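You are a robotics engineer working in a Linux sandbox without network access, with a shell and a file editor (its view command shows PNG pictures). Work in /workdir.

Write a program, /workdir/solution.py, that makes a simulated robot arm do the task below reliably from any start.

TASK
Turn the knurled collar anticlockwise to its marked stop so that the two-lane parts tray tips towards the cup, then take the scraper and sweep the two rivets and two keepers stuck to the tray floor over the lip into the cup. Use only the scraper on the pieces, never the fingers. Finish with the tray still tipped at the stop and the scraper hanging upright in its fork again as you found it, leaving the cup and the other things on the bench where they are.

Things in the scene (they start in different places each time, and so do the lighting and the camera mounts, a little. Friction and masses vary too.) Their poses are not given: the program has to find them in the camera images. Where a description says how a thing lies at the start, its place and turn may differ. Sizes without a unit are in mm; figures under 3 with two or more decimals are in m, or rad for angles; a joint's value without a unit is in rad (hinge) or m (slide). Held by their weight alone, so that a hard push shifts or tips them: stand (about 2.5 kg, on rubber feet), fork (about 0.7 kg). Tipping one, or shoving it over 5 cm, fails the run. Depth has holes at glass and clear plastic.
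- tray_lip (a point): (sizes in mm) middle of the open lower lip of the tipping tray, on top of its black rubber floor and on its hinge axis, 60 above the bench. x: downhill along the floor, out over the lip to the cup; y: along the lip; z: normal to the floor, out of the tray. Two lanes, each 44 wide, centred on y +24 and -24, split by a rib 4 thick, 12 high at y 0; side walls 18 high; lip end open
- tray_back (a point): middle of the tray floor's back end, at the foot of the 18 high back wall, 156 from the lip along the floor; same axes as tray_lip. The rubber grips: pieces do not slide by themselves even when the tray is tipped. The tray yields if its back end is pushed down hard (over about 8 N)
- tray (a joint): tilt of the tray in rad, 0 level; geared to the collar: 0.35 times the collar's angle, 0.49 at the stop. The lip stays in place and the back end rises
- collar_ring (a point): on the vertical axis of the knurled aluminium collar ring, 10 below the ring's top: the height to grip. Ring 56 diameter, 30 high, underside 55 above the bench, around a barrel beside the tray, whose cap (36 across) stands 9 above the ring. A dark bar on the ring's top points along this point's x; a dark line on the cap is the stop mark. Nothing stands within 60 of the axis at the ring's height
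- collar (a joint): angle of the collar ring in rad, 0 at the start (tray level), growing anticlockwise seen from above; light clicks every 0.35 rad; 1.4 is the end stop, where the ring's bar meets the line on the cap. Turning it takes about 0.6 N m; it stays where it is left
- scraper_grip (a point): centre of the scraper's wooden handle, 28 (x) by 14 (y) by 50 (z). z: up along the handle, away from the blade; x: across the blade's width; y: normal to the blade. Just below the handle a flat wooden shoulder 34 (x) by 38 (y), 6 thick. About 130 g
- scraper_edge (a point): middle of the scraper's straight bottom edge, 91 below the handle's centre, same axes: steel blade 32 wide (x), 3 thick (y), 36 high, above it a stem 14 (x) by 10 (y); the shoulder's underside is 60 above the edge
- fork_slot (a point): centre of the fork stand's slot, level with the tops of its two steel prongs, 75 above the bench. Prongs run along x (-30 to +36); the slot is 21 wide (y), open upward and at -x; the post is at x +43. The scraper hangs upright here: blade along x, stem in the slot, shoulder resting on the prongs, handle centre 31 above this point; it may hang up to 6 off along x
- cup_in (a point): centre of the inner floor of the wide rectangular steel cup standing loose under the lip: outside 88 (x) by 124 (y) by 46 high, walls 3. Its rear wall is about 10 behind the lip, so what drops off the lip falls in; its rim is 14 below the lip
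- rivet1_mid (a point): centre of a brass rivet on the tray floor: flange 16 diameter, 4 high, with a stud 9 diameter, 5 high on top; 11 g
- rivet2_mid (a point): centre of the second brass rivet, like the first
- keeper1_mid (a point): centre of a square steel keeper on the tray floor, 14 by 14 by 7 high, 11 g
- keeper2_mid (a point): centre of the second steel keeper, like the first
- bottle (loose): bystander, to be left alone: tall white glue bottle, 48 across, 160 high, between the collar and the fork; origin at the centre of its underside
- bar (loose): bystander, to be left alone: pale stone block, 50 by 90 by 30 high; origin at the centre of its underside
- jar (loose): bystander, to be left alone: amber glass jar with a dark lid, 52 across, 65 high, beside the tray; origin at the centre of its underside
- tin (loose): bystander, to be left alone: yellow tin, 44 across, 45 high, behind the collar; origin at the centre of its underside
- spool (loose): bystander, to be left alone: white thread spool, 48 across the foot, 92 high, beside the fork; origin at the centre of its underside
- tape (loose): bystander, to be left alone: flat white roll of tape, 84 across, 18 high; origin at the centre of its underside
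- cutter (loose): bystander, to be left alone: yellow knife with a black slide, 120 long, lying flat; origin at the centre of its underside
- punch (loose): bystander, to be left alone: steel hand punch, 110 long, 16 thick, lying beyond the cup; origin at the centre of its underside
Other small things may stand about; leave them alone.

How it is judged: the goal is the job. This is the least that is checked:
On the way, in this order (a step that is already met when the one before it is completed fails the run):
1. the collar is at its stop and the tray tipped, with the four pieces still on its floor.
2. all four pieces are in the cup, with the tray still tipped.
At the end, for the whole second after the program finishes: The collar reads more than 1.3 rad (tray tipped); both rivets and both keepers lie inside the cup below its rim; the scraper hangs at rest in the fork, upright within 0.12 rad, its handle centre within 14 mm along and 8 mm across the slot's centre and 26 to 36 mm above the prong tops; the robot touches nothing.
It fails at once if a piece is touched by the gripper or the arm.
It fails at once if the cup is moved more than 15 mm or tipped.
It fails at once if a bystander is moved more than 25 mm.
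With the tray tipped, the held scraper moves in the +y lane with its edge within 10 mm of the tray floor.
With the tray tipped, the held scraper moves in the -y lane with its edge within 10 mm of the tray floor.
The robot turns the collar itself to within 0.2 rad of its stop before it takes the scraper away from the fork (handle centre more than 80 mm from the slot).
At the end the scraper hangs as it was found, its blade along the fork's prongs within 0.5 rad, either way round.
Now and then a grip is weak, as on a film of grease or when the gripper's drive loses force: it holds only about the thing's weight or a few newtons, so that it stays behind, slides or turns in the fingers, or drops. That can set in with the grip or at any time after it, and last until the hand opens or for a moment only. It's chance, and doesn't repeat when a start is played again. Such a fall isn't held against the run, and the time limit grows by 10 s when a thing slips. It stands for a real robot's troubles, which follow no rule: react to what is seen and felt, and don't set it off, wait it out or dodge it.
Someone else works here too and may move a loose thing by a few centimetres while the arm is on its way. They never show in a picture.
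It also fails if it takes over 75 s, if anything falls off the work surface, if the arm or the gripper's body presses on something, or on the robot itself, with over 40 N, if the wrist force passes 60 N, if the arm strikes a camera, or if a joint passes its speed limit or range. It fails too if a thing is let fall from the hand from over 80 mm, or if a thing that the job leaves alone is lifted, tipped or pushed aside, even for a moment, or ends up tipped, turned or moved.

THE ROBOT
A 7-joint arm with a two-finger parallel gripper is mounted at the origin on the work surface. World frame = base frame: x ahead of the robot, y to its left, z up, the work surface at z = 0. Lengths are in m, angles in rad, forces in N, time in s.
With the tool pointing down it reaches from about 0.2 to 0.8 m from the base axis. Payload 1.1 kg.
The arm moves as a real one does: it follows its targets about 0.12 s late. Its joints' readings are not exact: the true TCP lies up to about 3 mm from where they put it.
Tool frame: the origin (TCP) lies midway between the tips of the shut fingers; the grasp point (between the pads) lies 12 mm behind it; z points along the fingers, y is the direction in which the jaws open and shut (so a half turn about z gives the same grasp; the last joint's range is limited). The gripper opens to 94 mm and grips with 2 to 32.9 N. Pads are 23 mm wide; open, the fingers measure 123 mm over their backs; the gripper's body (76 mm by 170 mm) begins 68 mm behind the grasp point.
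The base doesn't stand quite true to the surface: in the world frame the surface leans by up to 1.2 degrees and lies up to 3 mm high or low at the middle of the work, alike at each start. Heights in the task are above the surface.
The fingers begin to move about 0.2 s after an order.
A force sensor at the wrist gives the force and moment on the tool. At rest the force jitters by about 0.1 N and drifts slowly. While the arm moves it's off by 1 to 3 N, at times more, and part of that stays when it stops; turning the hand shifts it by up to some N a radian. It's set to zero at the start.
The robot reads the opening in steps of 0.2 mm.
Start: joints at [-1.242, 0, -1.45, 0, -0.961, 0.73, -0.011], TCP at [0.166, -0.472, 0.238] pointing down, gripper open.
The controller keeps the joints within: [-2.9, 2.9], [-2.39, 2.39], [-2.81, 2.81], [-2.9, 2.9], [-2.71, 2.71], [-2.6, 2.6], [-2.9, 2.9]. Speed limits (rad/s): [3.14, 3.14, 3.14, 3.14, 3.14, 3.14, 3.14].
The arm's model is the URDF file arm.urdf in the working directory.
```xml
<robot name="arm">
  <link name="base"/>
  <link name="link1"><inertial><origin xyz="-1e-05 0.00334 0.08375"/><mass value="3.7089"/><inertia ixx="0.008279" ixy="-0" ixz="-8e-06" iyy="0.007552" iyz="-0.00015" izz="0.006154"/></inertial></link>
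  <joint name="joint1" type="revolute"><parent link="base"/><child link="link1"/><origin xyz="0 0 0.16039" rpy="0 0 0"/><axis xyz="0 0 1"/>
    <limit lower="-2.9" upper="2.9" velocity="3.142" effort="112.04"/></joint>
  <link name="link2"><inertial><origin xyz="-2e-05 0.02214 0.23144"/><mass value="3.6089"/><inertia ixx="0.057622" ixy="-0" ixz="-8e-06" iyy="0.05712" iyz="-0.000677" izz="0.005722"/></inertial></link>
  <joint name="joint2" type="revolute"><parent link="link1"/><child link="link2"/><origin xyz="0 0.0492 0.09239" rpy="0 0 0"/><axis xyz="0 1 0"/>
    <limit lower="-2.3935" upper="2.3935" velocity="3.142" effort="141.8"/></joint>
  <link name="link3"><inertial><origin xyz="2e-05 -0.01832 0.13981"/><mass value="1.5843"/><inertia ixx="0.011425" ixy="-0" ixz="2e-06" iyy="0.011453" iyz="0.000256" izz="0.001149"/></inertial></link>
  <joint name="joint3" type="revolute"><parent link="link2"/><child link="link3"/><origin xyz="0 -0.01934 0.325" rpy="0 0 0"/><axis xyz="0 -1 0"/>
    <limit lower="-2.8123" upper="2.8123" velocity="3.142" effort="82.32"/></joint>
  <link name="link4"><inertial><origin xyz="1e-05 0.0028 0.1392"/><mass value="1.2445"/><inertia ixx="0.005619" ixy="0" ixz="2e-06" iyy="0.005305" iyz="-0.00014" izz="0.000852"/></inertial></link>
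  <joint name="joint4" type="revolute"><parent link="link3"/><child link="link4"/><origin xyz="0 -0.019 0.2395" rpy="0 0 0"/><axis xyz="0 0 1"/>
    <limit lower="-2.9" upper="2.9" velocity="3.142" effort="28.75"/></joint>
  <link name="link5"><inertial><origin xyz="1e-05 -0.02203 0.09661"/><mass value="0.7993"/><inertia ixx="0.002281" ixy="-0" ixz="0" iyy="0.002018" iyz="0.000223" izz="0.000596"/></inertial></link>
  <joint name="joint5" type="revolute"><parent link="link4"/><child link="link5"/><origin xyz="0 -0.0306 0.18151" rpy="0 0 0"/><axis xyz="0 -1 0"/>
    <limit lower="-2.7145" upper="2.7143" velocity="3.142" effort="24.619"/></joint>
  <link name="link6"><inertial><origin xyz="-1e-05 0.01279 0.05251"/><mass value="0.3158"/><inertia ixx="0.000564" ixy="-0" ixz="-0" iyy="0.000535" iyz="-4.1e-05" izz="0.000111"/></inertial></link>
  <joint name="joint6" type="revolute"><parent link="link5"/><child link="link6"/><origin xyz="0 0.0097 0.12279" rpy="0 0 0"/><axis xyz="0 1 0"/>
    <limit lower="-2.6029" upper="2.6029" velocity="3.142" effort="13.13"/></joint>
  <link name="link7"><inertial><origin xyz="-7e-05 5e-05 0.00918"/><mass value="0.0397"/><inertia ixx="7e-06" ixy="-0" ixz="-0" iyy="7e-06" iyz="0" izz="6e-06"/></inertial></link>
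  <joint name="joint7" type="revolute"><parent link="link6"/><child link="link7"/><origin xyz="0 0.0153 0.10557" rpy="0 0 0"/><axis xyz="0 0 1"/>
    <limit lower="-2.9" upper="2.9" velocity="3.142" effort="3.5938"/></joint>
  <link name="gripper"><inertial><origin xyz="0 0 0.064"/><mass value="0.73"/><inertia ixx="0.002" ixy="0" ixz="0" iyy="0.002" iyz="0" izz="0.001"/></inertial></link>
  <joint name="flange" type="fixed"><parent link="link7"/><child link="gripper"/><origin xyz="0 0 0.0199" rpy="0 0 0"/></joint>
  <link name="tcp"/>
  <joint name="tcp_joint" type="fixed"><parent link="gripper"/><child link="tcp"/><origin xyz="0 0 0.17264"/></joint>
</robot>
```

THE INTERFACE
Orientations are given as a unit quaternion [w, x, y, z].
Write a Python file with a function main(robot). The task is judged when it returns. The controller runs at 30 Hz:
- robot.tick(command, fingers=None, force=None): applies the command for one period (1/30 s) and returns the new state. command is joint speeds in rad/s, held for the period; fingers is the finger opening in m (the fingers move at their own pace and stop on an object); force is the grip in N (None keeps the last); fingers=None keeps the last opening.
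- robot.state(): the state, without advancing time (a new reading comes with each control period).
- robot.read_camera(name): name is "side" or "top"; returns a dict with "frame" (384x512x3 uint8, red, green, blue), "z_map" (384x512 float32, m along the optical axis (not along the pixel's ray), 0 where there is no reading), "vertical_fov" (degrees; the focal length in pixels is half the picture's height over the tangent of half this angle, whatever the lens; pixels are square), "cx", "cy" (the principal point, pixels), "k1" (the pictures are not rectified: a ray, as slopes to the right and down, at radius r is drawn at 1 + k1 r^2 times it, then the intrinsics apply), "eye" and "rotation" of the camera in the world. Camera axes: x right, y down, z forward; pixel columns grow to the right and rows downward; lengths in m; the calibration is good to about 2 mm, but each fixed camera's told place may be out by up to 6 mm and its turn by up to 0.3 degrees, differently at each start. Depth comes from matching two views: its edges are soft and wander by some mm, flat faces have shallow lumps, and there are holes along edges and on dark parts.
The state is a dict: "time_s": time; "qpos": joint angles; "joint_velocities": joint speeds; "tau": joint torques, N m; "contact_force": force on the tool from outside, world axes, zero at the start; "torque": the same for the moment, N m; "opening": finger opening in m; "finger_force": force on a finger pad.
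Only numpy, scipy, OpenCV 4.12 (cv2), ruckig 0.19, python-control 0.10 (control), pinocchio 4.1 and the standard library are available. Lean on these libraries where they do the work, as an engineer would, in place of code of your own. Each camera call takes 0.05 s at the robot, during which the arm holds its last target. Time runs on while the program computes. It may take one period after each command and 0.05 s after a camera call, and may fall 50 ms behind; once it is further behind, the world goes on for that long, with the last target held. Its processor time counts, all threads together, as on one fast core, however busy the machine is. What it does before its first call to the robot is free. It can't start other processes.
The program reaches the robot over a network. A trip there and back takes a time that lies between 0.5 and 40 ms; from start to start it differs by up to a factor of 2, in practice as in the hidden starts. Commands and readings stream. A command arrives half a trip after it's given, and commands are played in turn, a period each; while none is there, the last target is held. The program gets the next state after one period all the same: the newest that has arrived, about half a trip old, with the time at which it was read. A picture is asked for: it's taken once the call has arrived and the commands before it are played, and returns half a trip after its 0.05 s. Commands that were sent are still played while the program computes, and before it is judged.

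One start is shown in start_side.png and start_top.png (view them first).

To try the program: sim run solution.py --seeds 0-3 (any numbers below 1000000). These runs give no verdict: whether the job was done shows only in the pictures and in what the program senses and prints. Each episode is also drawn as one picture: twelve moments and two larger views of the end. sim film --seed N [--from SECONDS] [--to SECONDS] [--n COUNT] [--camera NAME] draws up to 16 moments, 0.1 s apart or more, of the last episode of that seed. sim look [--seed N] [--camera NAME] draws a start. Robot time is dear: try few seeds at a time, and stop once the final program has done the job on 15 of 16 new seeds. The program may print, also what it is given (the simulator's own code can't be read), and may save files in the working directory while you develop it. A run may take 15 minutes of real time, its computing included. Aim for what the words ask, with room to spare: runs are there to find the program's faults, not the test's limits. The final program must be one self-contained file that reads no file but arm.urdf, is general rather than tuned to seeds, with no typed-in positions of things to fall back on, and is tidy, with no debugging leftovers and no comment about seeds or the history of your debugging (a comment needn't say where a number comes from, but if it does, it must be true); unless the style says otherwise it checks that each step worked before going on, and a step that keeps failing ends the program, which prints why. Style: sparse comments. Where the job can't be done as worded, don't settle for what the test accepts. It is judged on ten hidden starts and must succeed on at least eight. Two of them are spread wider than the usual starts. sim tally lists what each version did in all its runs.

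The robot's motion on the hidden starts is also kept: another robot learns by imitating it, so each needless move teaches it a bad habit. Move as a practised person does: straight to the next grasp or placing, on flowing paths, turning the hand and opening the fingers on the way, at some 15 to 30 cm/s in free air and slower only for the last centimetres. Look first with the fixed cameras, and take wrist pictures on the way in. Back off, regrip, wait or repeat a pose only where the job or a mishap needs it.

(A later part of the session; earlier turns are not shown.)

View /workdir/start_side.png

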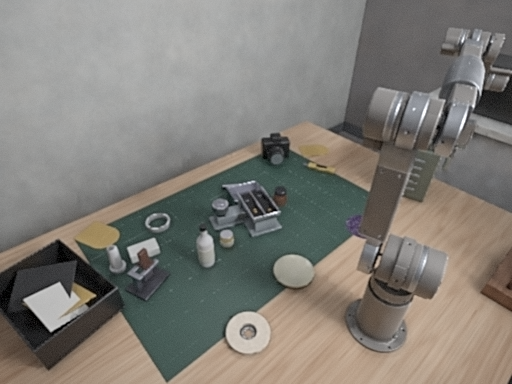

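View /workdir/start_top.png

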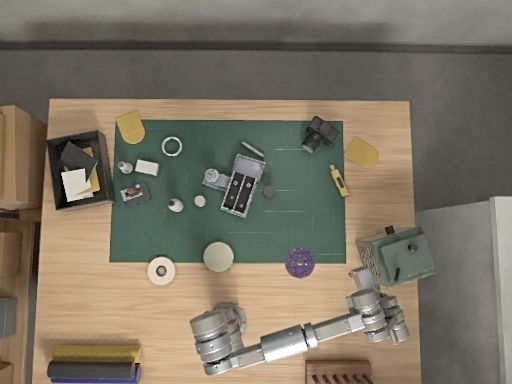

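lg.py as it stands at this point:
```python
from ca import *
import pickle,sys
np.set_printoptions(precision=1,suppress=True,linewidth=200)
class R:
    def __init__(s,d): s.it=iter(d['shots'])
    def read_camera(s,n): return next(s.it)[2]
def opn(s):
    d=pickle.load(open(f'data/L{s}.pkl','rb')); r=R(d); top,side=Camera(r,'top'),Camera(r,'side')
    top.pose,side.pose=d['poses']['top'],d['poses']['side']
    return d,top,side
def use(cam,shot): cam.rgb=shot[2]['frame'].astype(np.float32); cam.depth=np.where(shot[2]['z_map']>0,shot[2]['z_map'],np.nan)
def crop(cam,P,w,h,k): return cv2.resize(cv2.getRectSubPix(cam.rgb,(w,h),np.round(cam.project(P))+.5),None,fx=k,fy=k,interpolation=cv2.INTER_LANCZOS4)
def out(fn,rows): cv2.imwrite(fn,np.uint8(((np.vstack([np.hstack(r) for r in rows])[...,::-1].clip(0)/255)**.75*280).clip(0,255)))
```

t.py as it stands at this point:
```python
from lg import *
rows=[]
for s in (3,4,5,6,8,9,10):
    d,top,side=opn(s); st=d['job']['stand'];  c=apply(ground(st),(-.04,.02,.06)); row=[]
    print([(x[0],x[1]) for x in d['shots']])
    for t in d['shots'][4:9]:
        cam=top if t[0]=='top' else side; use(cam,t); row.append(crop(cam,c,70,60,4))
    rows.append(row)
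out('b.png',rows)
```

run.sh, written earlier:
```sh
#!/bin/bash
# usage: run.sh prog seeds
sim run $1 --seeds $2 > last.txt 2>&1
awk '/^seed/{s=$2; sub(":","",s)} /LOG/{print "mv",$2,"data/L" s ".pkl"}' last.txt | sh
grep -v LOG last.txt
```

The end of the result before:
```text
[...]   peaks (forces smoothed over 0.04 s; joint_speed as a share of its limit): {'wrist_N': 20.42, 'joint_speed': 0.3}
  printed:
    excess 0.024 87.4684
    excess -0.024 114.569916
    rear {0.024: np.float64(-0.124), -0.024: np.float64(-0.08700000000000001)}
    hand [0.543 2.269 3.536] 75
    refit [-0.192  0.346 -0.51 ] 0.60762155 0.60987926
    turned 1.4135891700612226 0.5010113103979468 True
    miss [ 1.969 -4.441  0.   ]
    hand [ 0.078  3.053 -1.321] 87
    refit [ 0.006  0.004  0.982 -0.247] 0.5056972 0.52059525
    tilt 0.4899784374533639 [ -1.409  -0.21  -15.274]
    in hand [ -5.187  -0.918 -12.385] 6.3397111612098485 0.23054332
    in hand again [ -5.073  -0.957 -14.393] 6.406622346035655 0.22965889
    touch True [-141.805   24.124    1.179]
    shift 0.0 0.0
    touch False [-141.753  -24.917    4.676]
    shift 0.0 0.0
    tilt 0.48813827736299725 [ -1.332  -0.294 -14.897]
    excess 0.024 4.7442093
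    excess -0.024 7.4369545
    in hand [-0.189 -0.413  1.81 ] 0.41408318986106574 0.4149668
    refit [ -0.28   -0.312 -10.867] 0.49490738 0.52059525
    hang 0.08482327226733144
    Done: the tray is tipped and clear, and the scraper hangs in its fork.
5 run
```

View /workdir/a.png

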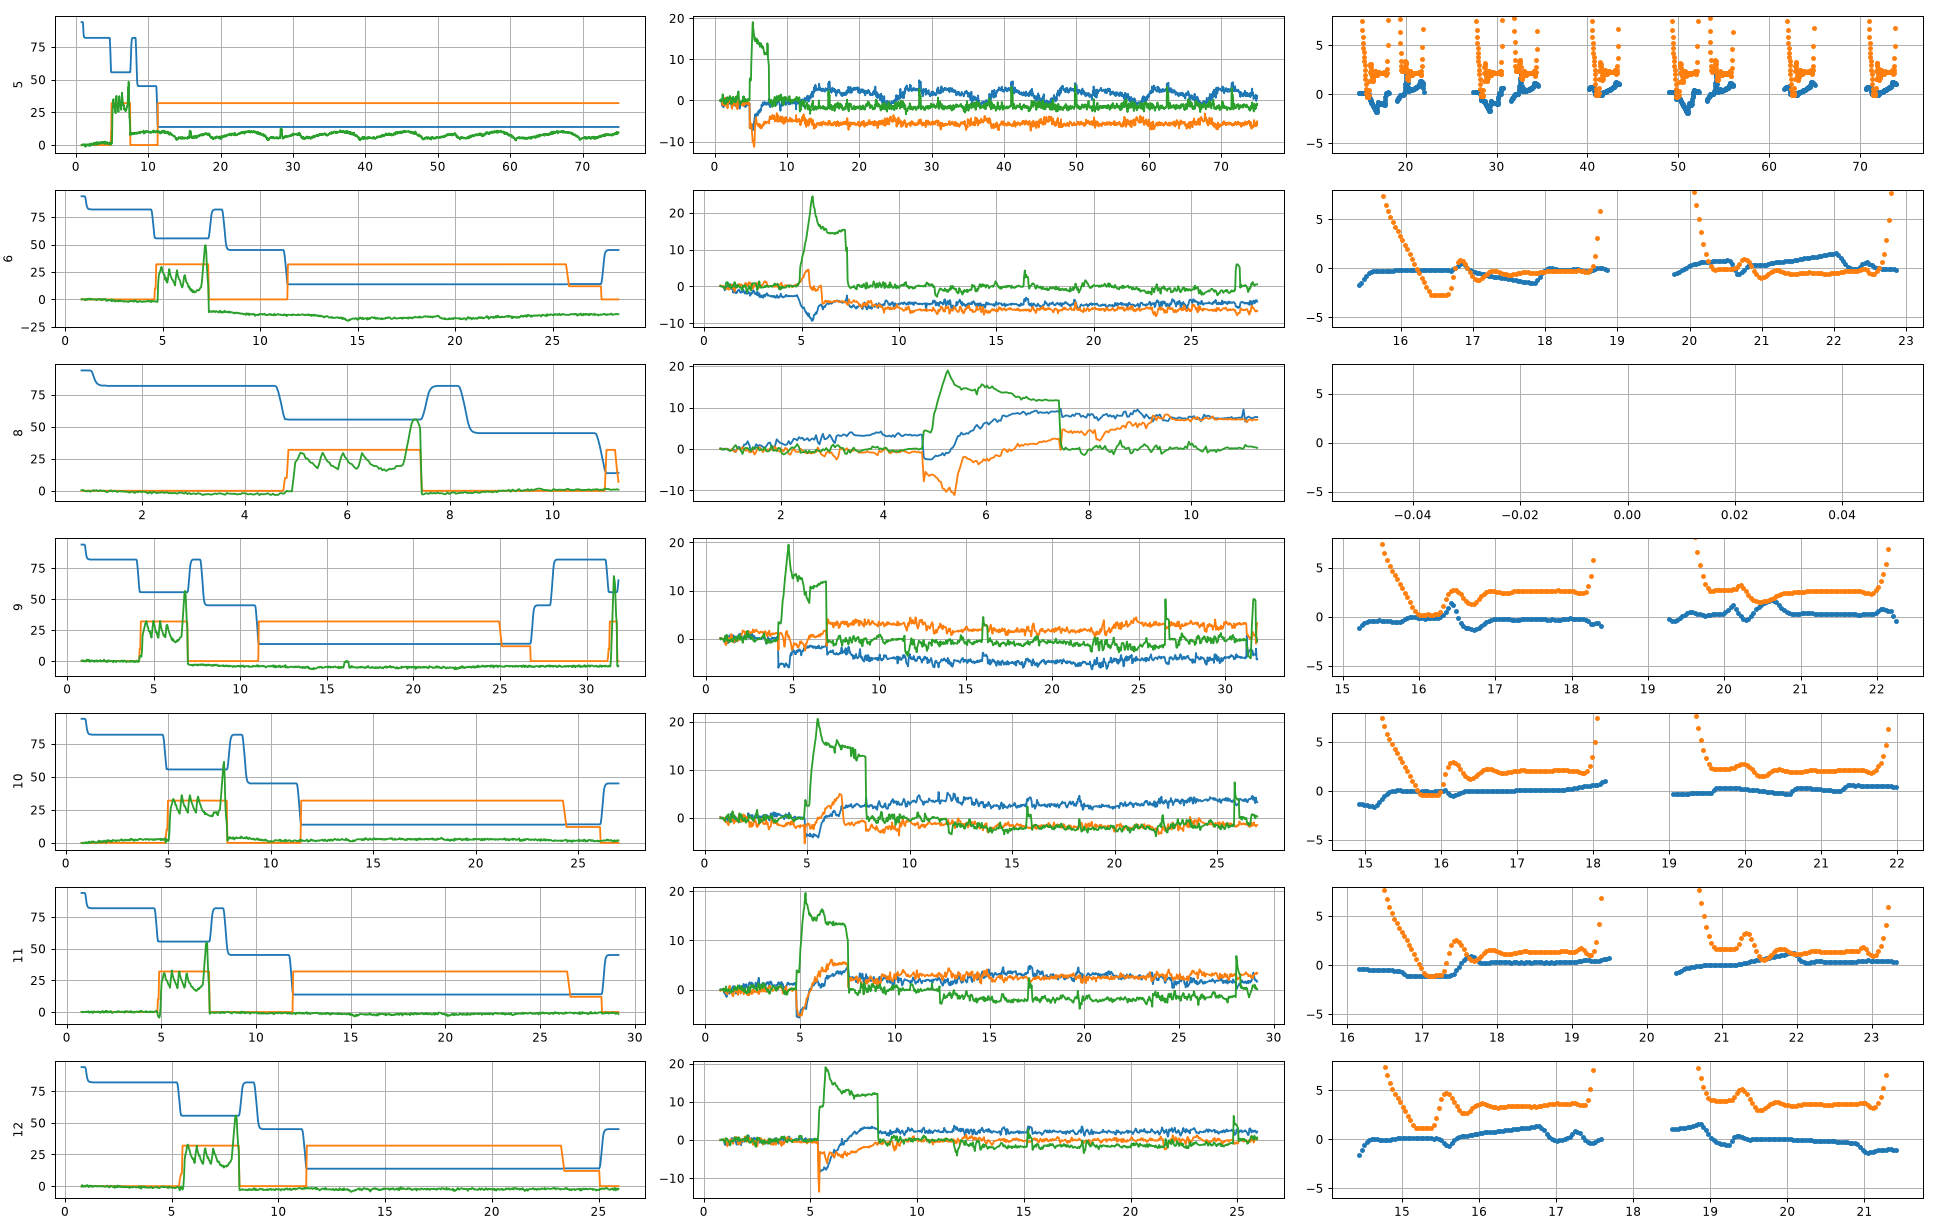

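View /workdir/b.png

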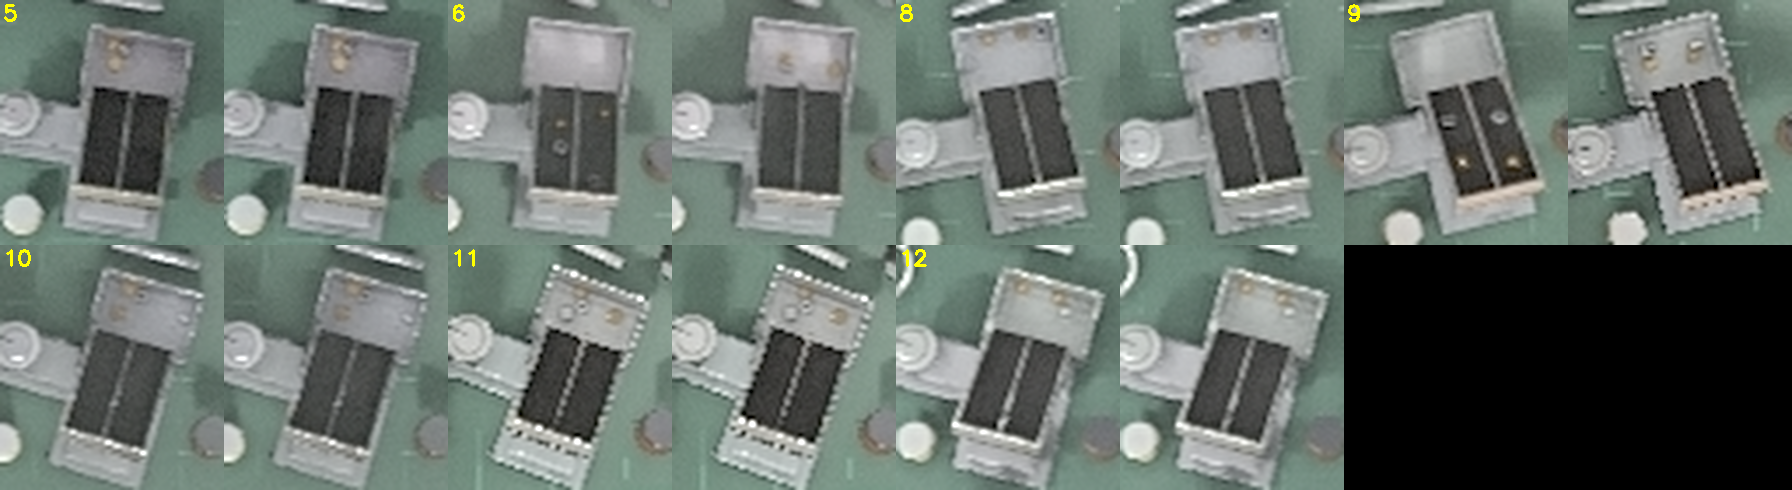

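```bash
cd /workdir; cat > e2.py <<'E'

def main(robot):
    robot=Log(robot); j=Job(robot,pin.buildModelFromUrdf('arm.urdf')); arm,scene=j.arm,j.scene
    def tc(track):
        arm.compliant=True; y0=arm.actual()[3]
        for goal in (1.12,1.24,1.30,1.34,1.37,1.405):
            j.close(10); arm.grip=22
            p=arm.pose.copy(); p[3]=y0+goal; n=int(abs(p[3]-arm.pose[3])/(.5 if goal<1.2 else .06)/DT)+5; a=arm.pose.copy()
            for s in np.linspace(0,1,n): arm.tick(a+(p-a)*(3*s*s-2*s**3))
            arm.wait(.4); scene.top.shoot(); tq=arm.moment[2]; arm.opening=.064; arm.wait(1.2); scene.top.shoot(); print(goal,arm.actual()[3]-y0,tq,arm.state['time_s'])
        robot.save(job=dict(stand=scene.stand),poses=dict(top=scene.top.pose,side=scene.side.pose)); raise Failure
    j.turn_collar=tc
    try: j.tip_tray()
    except Failure: pass
E
cat core.py armx.py job.py logx.py e2.py > exp.py; (./run.sh exp.py 5; ./run.sh exp.py 10) | grep -E "^seed|^    1\."; cat > t.py <<'E'
from lg import *
rows=[]
for s in sys.argv[1:]:
    d,top,side=opn(s); c=apply(ground(d['job']['stand']),(-.04,0,.06)); T=[x for x in d['shots'][4:] if x[0]=='top']; row=[]
    for t in T: use(top,t); row.append(crop(top,c,40,66,4))
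    rows.append(row)
out('b.png',rows)
E
python t.py 5 10
```

View /workdir/b.png

```text
seed 5: ran (26.25 s, 0.5 s of it while the program computed)
    1.12 1.1202757414266884 -0.7314084597519238 8.975
    1.24 1.2403106692158583 -0.6084033572410856 13.1833
    1.3 1.3002479678864658 -0.6129398151798887 16.4167
    1.34 1.3403865212570865 -0.2715612922438666 19.325
    1.37 1.3702869752811484 -0.5514252838204179 22.0667
    1.405 1.4083130120180716 -0.5044301873965025 24.8667
seed 5 drawn, picture: /workdir/pics/film_39_5.png
seed 10: ran (26.22 s, 0.46 s of it while the program computed)
    1.12 1.1193532138662439 -0.6525446394514596 8.9583
    1.24 1.240467618550191 -0.5244045682151263 13.1583
    1.3 1.3001281151463175 -0.43739027810264597 16.4
    1.34 1.3445281503662871 -0.41448137336584545 19.3
    1.37 1.3705977936943803 -0.4159980068265876 22.0417
    1.405 1.4076968524982127 -0.4626574181474467 24.8417
seed 10 drawn, picture: /workdir/pics/film_40_10.png
```

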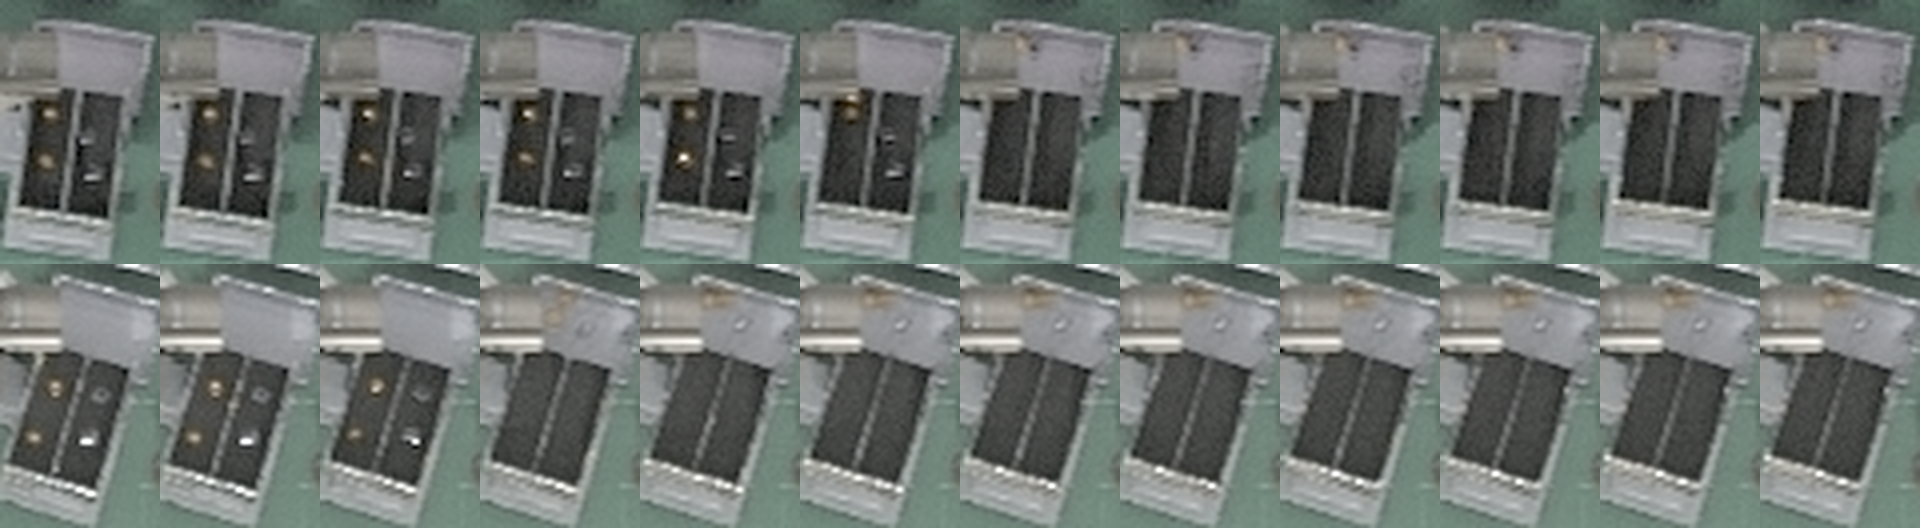

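```bash
cd /workdir; cat > fm.py <<'E'
# fm.py seed:t0:t1 ... -> tray crops from films, labelled with the hand's turn
from lg import *
import subprocess
rows=[]
for a in sys.argv[1:]:
    s,t0,t1=a.split(':'); d,top,side=opn(s); r=d['rec']; m=(r[:,20]>3)&(r[:,19]>.05); y0=r[m][0,10]
    if t0=='e': te=r[m][:,0][r[m][:,0]<r[m][0,0]+float(t1)][-1]; t0,t1=te-1.3,te+.2
    fn=subprocess.run(f'sim film --seed {s} --from {t0} --to {t1} --n 16 --camera top',shell=True,capture_output=True,text=True).stdout.split()[-1]
    im=cv2.imread(fn); k=300/512; u,v=(top.project(apply(ground(d['job']['stand']),(-.04,0,.06)))*k).astype(int); row=[]
    for i,t in enumerate(np.linspace(float(t0),float(t1),16)):
        x,y=u+i%4*300,v+i//4*225; c=cv2.resize(im[y-20:y+20,x-12:x+12],None,fx=5,fy=5,interpolation=cv2.INTER_CUBIC)
        c=np.uint8((c/255)**.6*255); cv2.putText(c,'%s %.2f %s'%(s,np.interp(t,r[:,0],r[:,10])-y0,'G' if np.interp(t,r[:,0],r[:,20])>3 else 'o'),(1,195),0,.5,(0,255,255),1); row.append(c)
    rows.append(np.hstack(row))
cv2.imwrite('b.png',np.vstack(rows))
E
python fm.py 8:e:5 11:e:5 12:e:5
```

View /workdir/b.png

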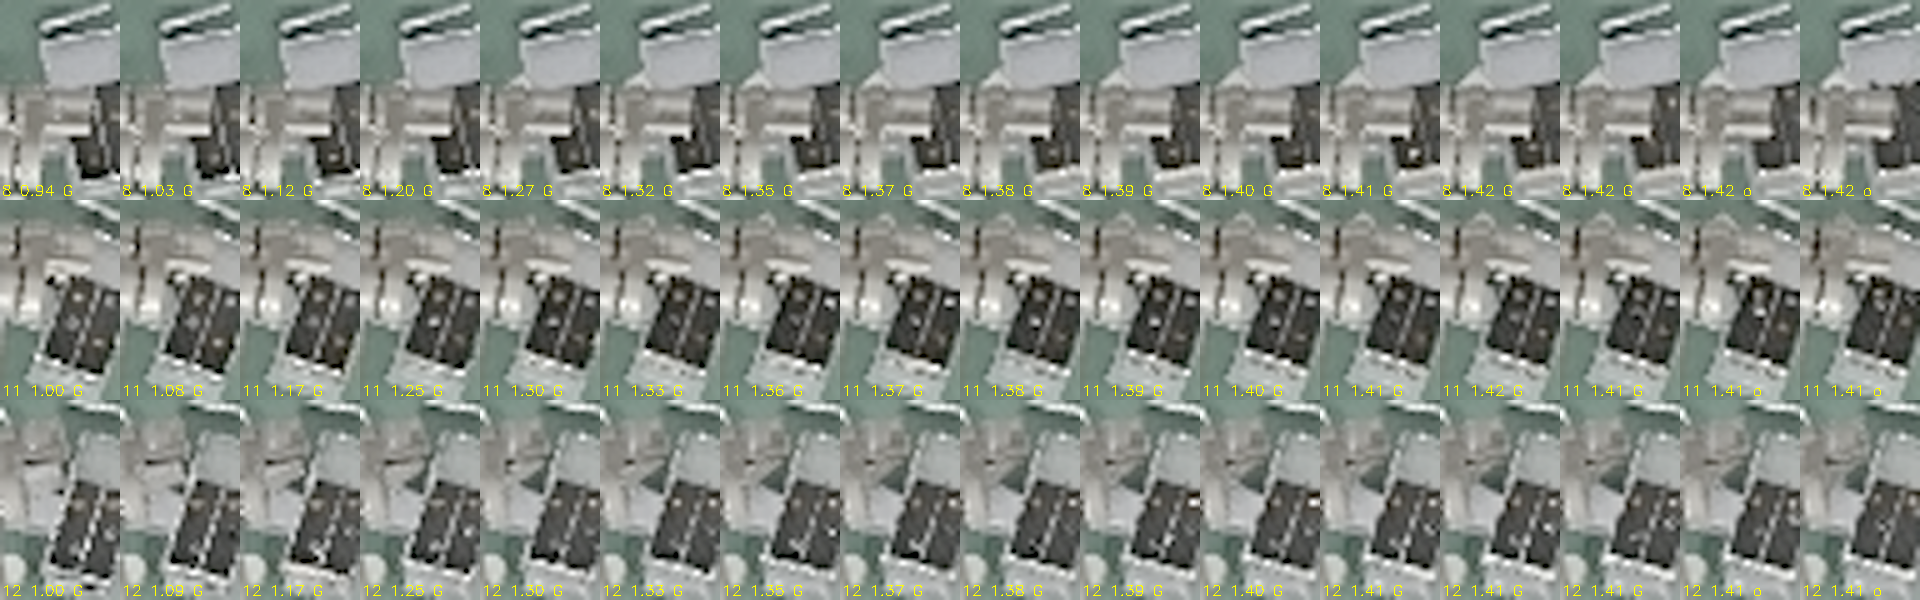

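```bash
cd /workdir; cat > e2.py <<'E'

def tc(j,track):
    arm=j.arm; arm.compliant=True; y0=arm.actual()[3]; f0=arm.force[2]; m0=arm.moment
    j.close(10); arm.grip=22; rate=0
    def step(rate,press):
        m=arm.moment-m0; side=np.array([-m[1],m[0]])/.19; p=arm.pose.copy(); g=1 if p[3]-y0<1.05 else 0
        p[:2]+=g*DT*1.5*MM*beyond(side,1.); p[2]+=g*DT*.7*MM*beyond(arm.force[2]-f0-press,1.); p[3]+=rate*DT; arm.tick(p)
    while arm.pose[3]-y0<1.385:
        a=arm.pose[3]-y0; rate=min(rate+DT,.5,max(.05,2*(1.1-a))); step(rate,10)
    arm.wait(1.5); j.scene.top.shoot(); raise Failure
Job.turn_collar=tc
E
cat core.py armx.py job.py logx.py e2.py dev.py > exp.py; (./run.sh exp.py 5; ./run.sh exp.py 10-11) | grep -E "^seed"; python fm.py 5:8:15.5 10:8:15.5 11:8:15.5
```

View /workdir/b.png

```text
seed 5: ran (17.07 s, 0.53 s of it while the program computed)
seed 5 drawn, picture: /workdir/pics/film_41_5.png
seed 10: ran (17.06 s, 0.48 s of it while the program computed)
seed 11: ran (17.03 s, 0.52 s of it while the program computed)
seed 10 drawn, picture: /workdir/pics/film_43_10.png
seed 11 drawn, picture: /workdir/pics/film_43_11.png
```

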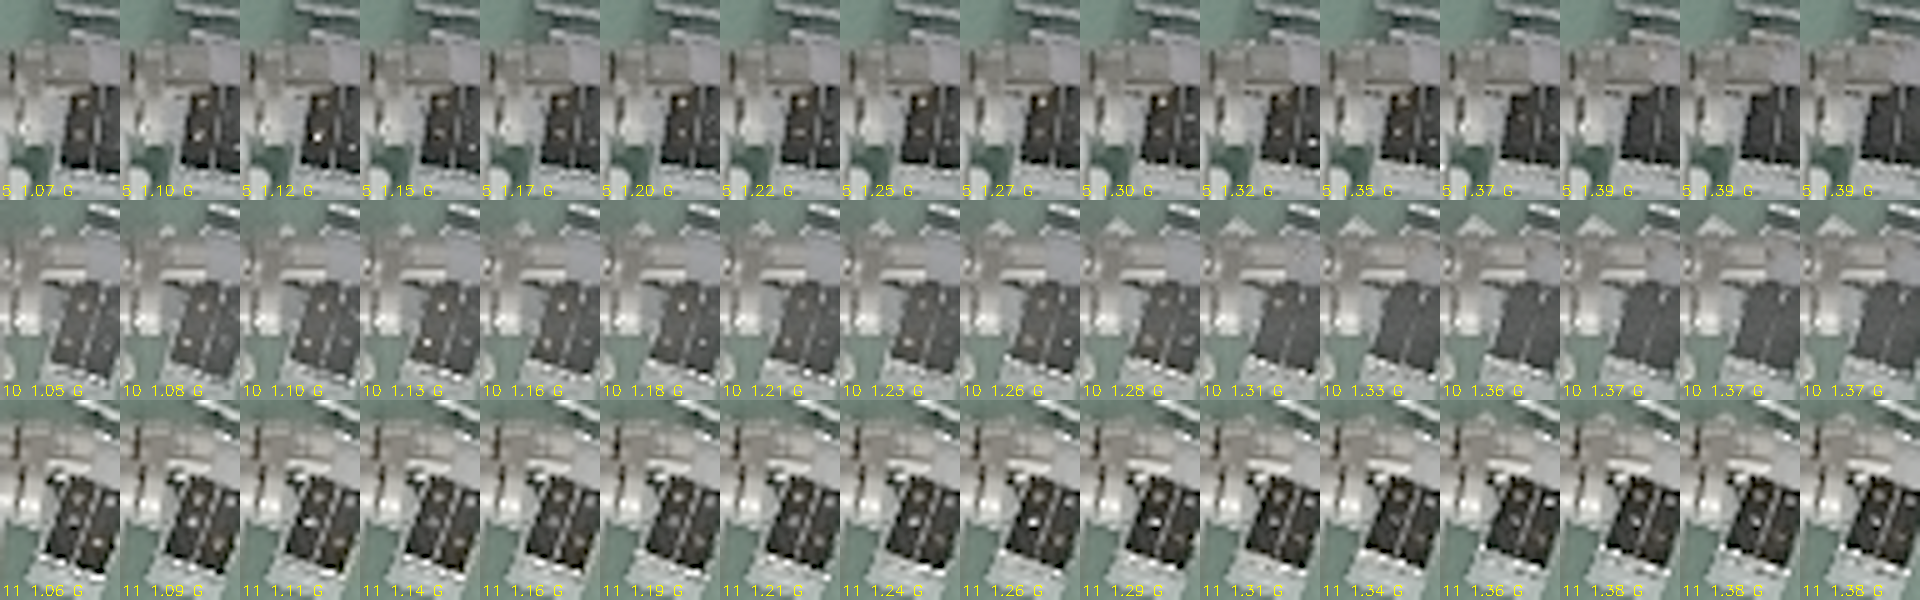

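```bash
cd /workdir; cat > e2.py <<'E'

def tc(j,track):
    arm=j.arm; arm.compliant=True; y0=arm.actual()[3]; f0=arm.force[2]; m0=arm.moment
    j.close(10); arm.grip=32
    def step(yaw,press,g=1):
        m=arm.moment-m0; side=np.array([-m[1],m[0]])/.19; p=arm.pose.copy()
        p[:2]+=g*DT*1.5*MM*beyond(side,1.); p[2]+=g*DT*.7*MM*beyond(arm.force[2]-f0-press,1.); p[3]=yaw; arm.tick(p)
    for (a,) in flowing([0.],[(np.array([1.39]),.8)],.6): step(y0+a,10,a<1.0)
    arm.wait(1.0); j.scene.top.shoot(); print('   A',arm.actual()[3]-y0,arm.moment-m0)
    for s in np.linspace(0,1,20): step(y0+1.39-.008*s,0)
    for g in np.linspace(32,2,15): arm.grip=g; arm.tick()
    arm.wait(1.0); j.scene.top.shoot(); print('   B',arm.actual()[3]-y0,arm.moment-m0)
    for o in np.linspace(.054,.06,10): arm.opening=o; arm.tick()
    arm.wait(1.2); j.scene.top.shoot(); raise Failure
Job.turn_collar=tc
E
cat core.py armx.py job.py logx.py e2.py dev.py > exp.py; (./run.sh exp.py 5; ./run.sh exp.py 8; ./run.sh exp.py 10-12) | grep -E "^seed.*ran|^ +[AB] "; python t.py 5 8 10 11 12; cp b.png a.png;  python fm.py 5:6.0:7.5 10:6.0:7.5
```

View /workdir/a.png

View /workdir/b.png

```text
seed 5: ran (13.46 s, 0.5 s of it while the program computed)
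       A 1.3948656838242215 [-0.93  -0.213 -0.147]
       B 1.3809754341479215 [ 0.653 -0.087 -0.204]
seed 8: ran (13.31 s, 0.47 s of it while the program computed)
       A 1.3946194296485381 [-0.872 -0.416 -0.027]
       B 1.3812207669603507 [ 0.911  0.02  -0.091]
seed 10: ran (13.43 s, 0.46 s of it while the program computed)
       A 1.3850078100199215 [ 0.436  0.08  -0.049]
       B 1.3820279628869214 [-0.674 -0.257 -0.092]
seed 11: ran (13.4 s, 0.48 s of it while the program computed)
       A 1.3874064341933767 [ 0.91   0.368 -0.371]
       B 1.3817645135139518 [-0.7   -0.229 -0.026]
seed 12: ran (14.07 s, 0.57 s of it while the program computed)
       A 1.3825305235809484 [-1.807 -0.507 -0.412]
       B 1.3846744081872187 [-0.184 -0.857  0.101]
```

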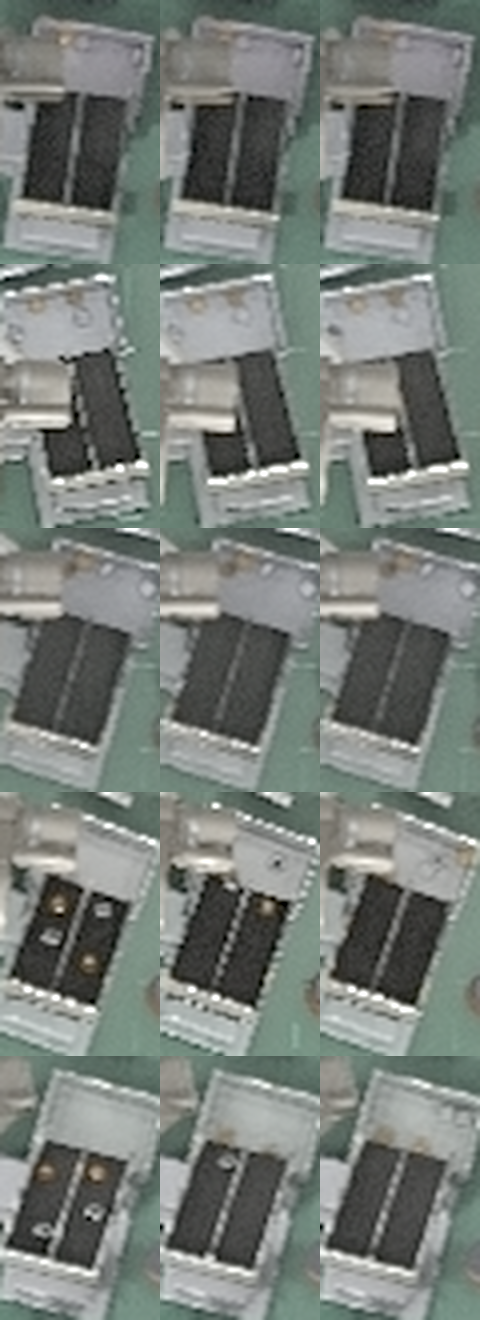

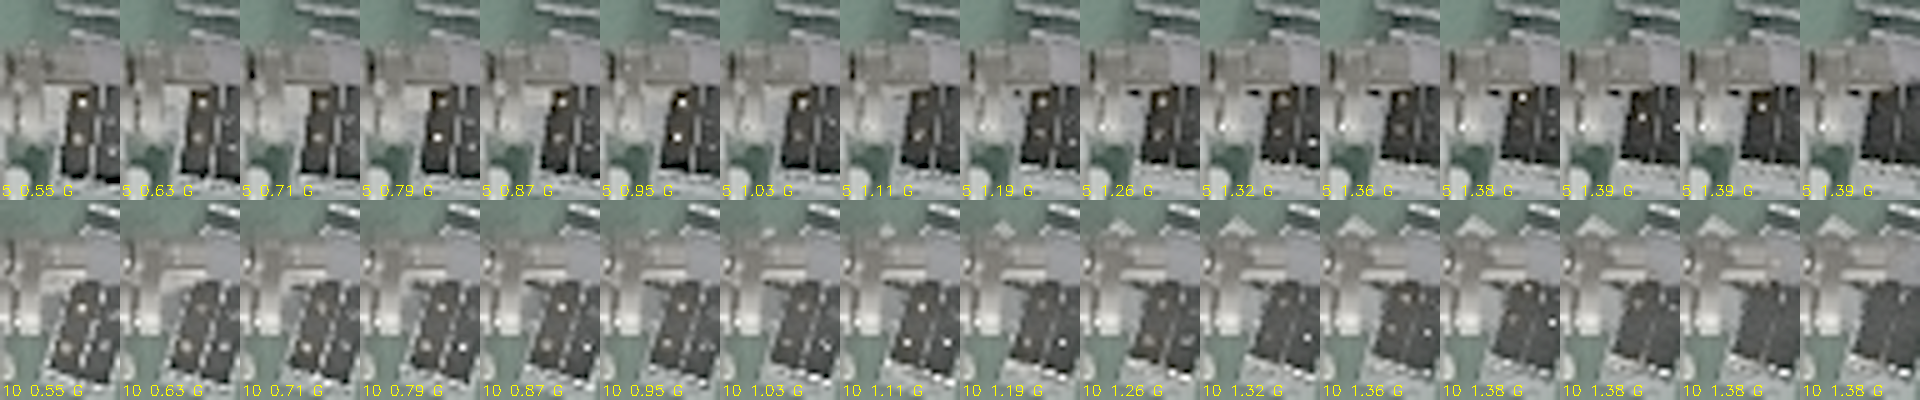

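```bash
cd /workdir; cat > e2.py <<'E'

def tc(j,track):
    arm=j.arm; arm.compliant=True; y0=arm.actual()[3]; f0=arm.force[2]; m0=arm.moment
    j.close(10); arm.grip=32
    def step(yaw,press,g=1):
        m=arm.moment-m0; side=np.array([-m[1],m[0]])/.19; p=arm.pose.copy()
        p[:2]+=g*DT*1.5*MM*beyond(side,1.); p[2]+=g*DT*.7*MM*beyond(arm.force[2]-f0-press,1.); p[3]=yaw; arm.tick(p)
    a=0; rate=0; tq=[]
    while a<1.46:
        rate=min(rate+3*DT,1.1,max(.07,np.sqrt(max(0,8*(1.375-a))))); a+=rate*DT; step(y0+a,14); tq.append(m0[2]-arm.moment[2])
        if arm.actual()[3]-y0>1.385 and tq[-1]>min(tq[-10:])+.12: break
    print('   A',a,arm.actual()[3]-y0,np.array(tq[-14:]))
    arm.tick(np.r_[arm.pose[:3],arm.actual()[3],0,0])
    arm.wait(1.0); j.scene.top.shoot()
    if MODE:
        for o in np.linspace(.054,.06,10): arm.opening=o; arm.tick()
    else: arm.opening=.082
    arm.wait(1.5); j.scene.top.shoot(); raise Failure
Job.turn_collar=tc
E
for m in 0 1; do (echo "MODE=$m"; cat core.py armx.py job.py logx.py e2.py dev.py) > exp.py; ./run.sh exp.py 11-12 | grep -E "^seed.*ran|^ +[AB] "; python t.py 11 12; cp b.png m$m.png; done; python -c "
import cv2,numpy as np; cv2.imwrite('b.png',np.hstack([cv2.imread('m0.png'),cv2.imread('m1.png')]))"
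```

View /workdir/b.png

```text
seed 11: ran (11.07 s, 0.49 s of it while the program computed)
       A 1.4266818059262434 1.4045382222407947 [0.366 0.363 0.372 0.376 0.388 0.379 0.385 0.405 0.405 0.413 0.426 0.431 0.429 0.522]
seed 12: ran (11.48 s, 0.55 s of it while the program computed)
       A 1.4103484725929103 1.4062700912058435 [0.353 0.324 0.358 0.382 0.382 0.397 0.404 0.419 0.405 0.405 0.426 0.45  0.446 0.537]
seed 11: ran (11.37 s, 0.52 s of it while the program computed)
       A 1.4220151392595768 1.4057687799196799 [0.343 0.356 0.364 0.381 0.392 0.387 0.38  0.392 0.399 0.418 0.431 0.433 0.488 0.551]
seed 12: ran (11.87 s, 0.53 s of it while the program computed)
       A 1.415015139259577 1.401330897088384 [0.31  0.328 0.333 0.349 0.348 0.374 0.382 0.392 0.399 0.383 0.406 0.426 0.428 0.502]
```

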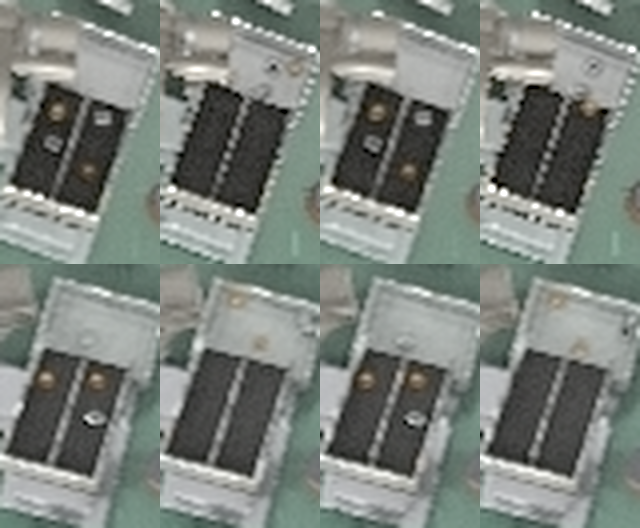

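```bash
cd /workdir; python - <<'E'
s=open('e2.py').read()
s=s.replace("step(y0+a,14)","step(y0+a,8*(a<.6))").replace("8*(1.375-a)","5*(1.375-a)")
s=s.replace("""    if MODE:
""","""    print('   B',arm.moment-m0,arm.force[2]-f0)
    if MODE:
        for g in np.geomspace(32,2,20): arm.grip=g; arm.tick()
""")
open('e2.py','w').write(s)
E
for m in 0 1; do (echo "MODE=$m"; cat core.py armx.py job.py logx.py e2.py dev.py) > exp.py; ./run.sh exp.py 11-12 | grep -E "^seed.*ran|^ +[AB] "; python t.py 11 12; cp b.png m$m.png; done; python -c "
import cv2,numpy as np; cv2.imwrite('b.png',np.hstack([cv2.imread('m0.png'),cv2.imread('m1.png')]))"
```

View /workdir/b.png

```text
seed 11: ran (11.04 s, 0.46 s of it while the program computed)
       A 1.4209992814405321 1.4049615961084736 [0.361 0.374 0.362 0.382 0.38  0.384 0.401 0.387 0.408 0.408 0.407 0.427 0.431 0.502]
       B [ 0.547 -0.883 -0.016] -3.9540033200307425
seed 12: ran (11.9 s, 0.5 s of it while the program computed)
       A 1.4373326147738652 1.4282735217485718 [0.341 0.329 0.327 0.343 0.336 0.359 0.367 0.373 0.401 0.398 0.399 0.409 0.452 0.529]
       B [ 0.208  0.611 -0.11 ] -9.09520422496369
seed 11: ran (12.03 s, 0.48 s of it while the program computed)
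       A 1.4186659481071988 1.4061168697875095 [0.356 0.369 0.367 0.347 0.376 0.379 0.371 0.394 0.403 0.409 0.421 0.405 0.435 0.506]
       B [ 0.504 -0.772 -0.293] -4.4492468206867315
seed 12: ran (12.82 s, 0.49 s of it while the program computed)
       A 1.4326659481071986 1.4233671730265613 [0.318 0.317 0.334 0.317 0.328 0.334 0.358 0.354 0.357 0.364 0.38  0.374 0.385 0.451]
       B [ 0.364  0.894 -0.67 ] -13.125725205075323
```

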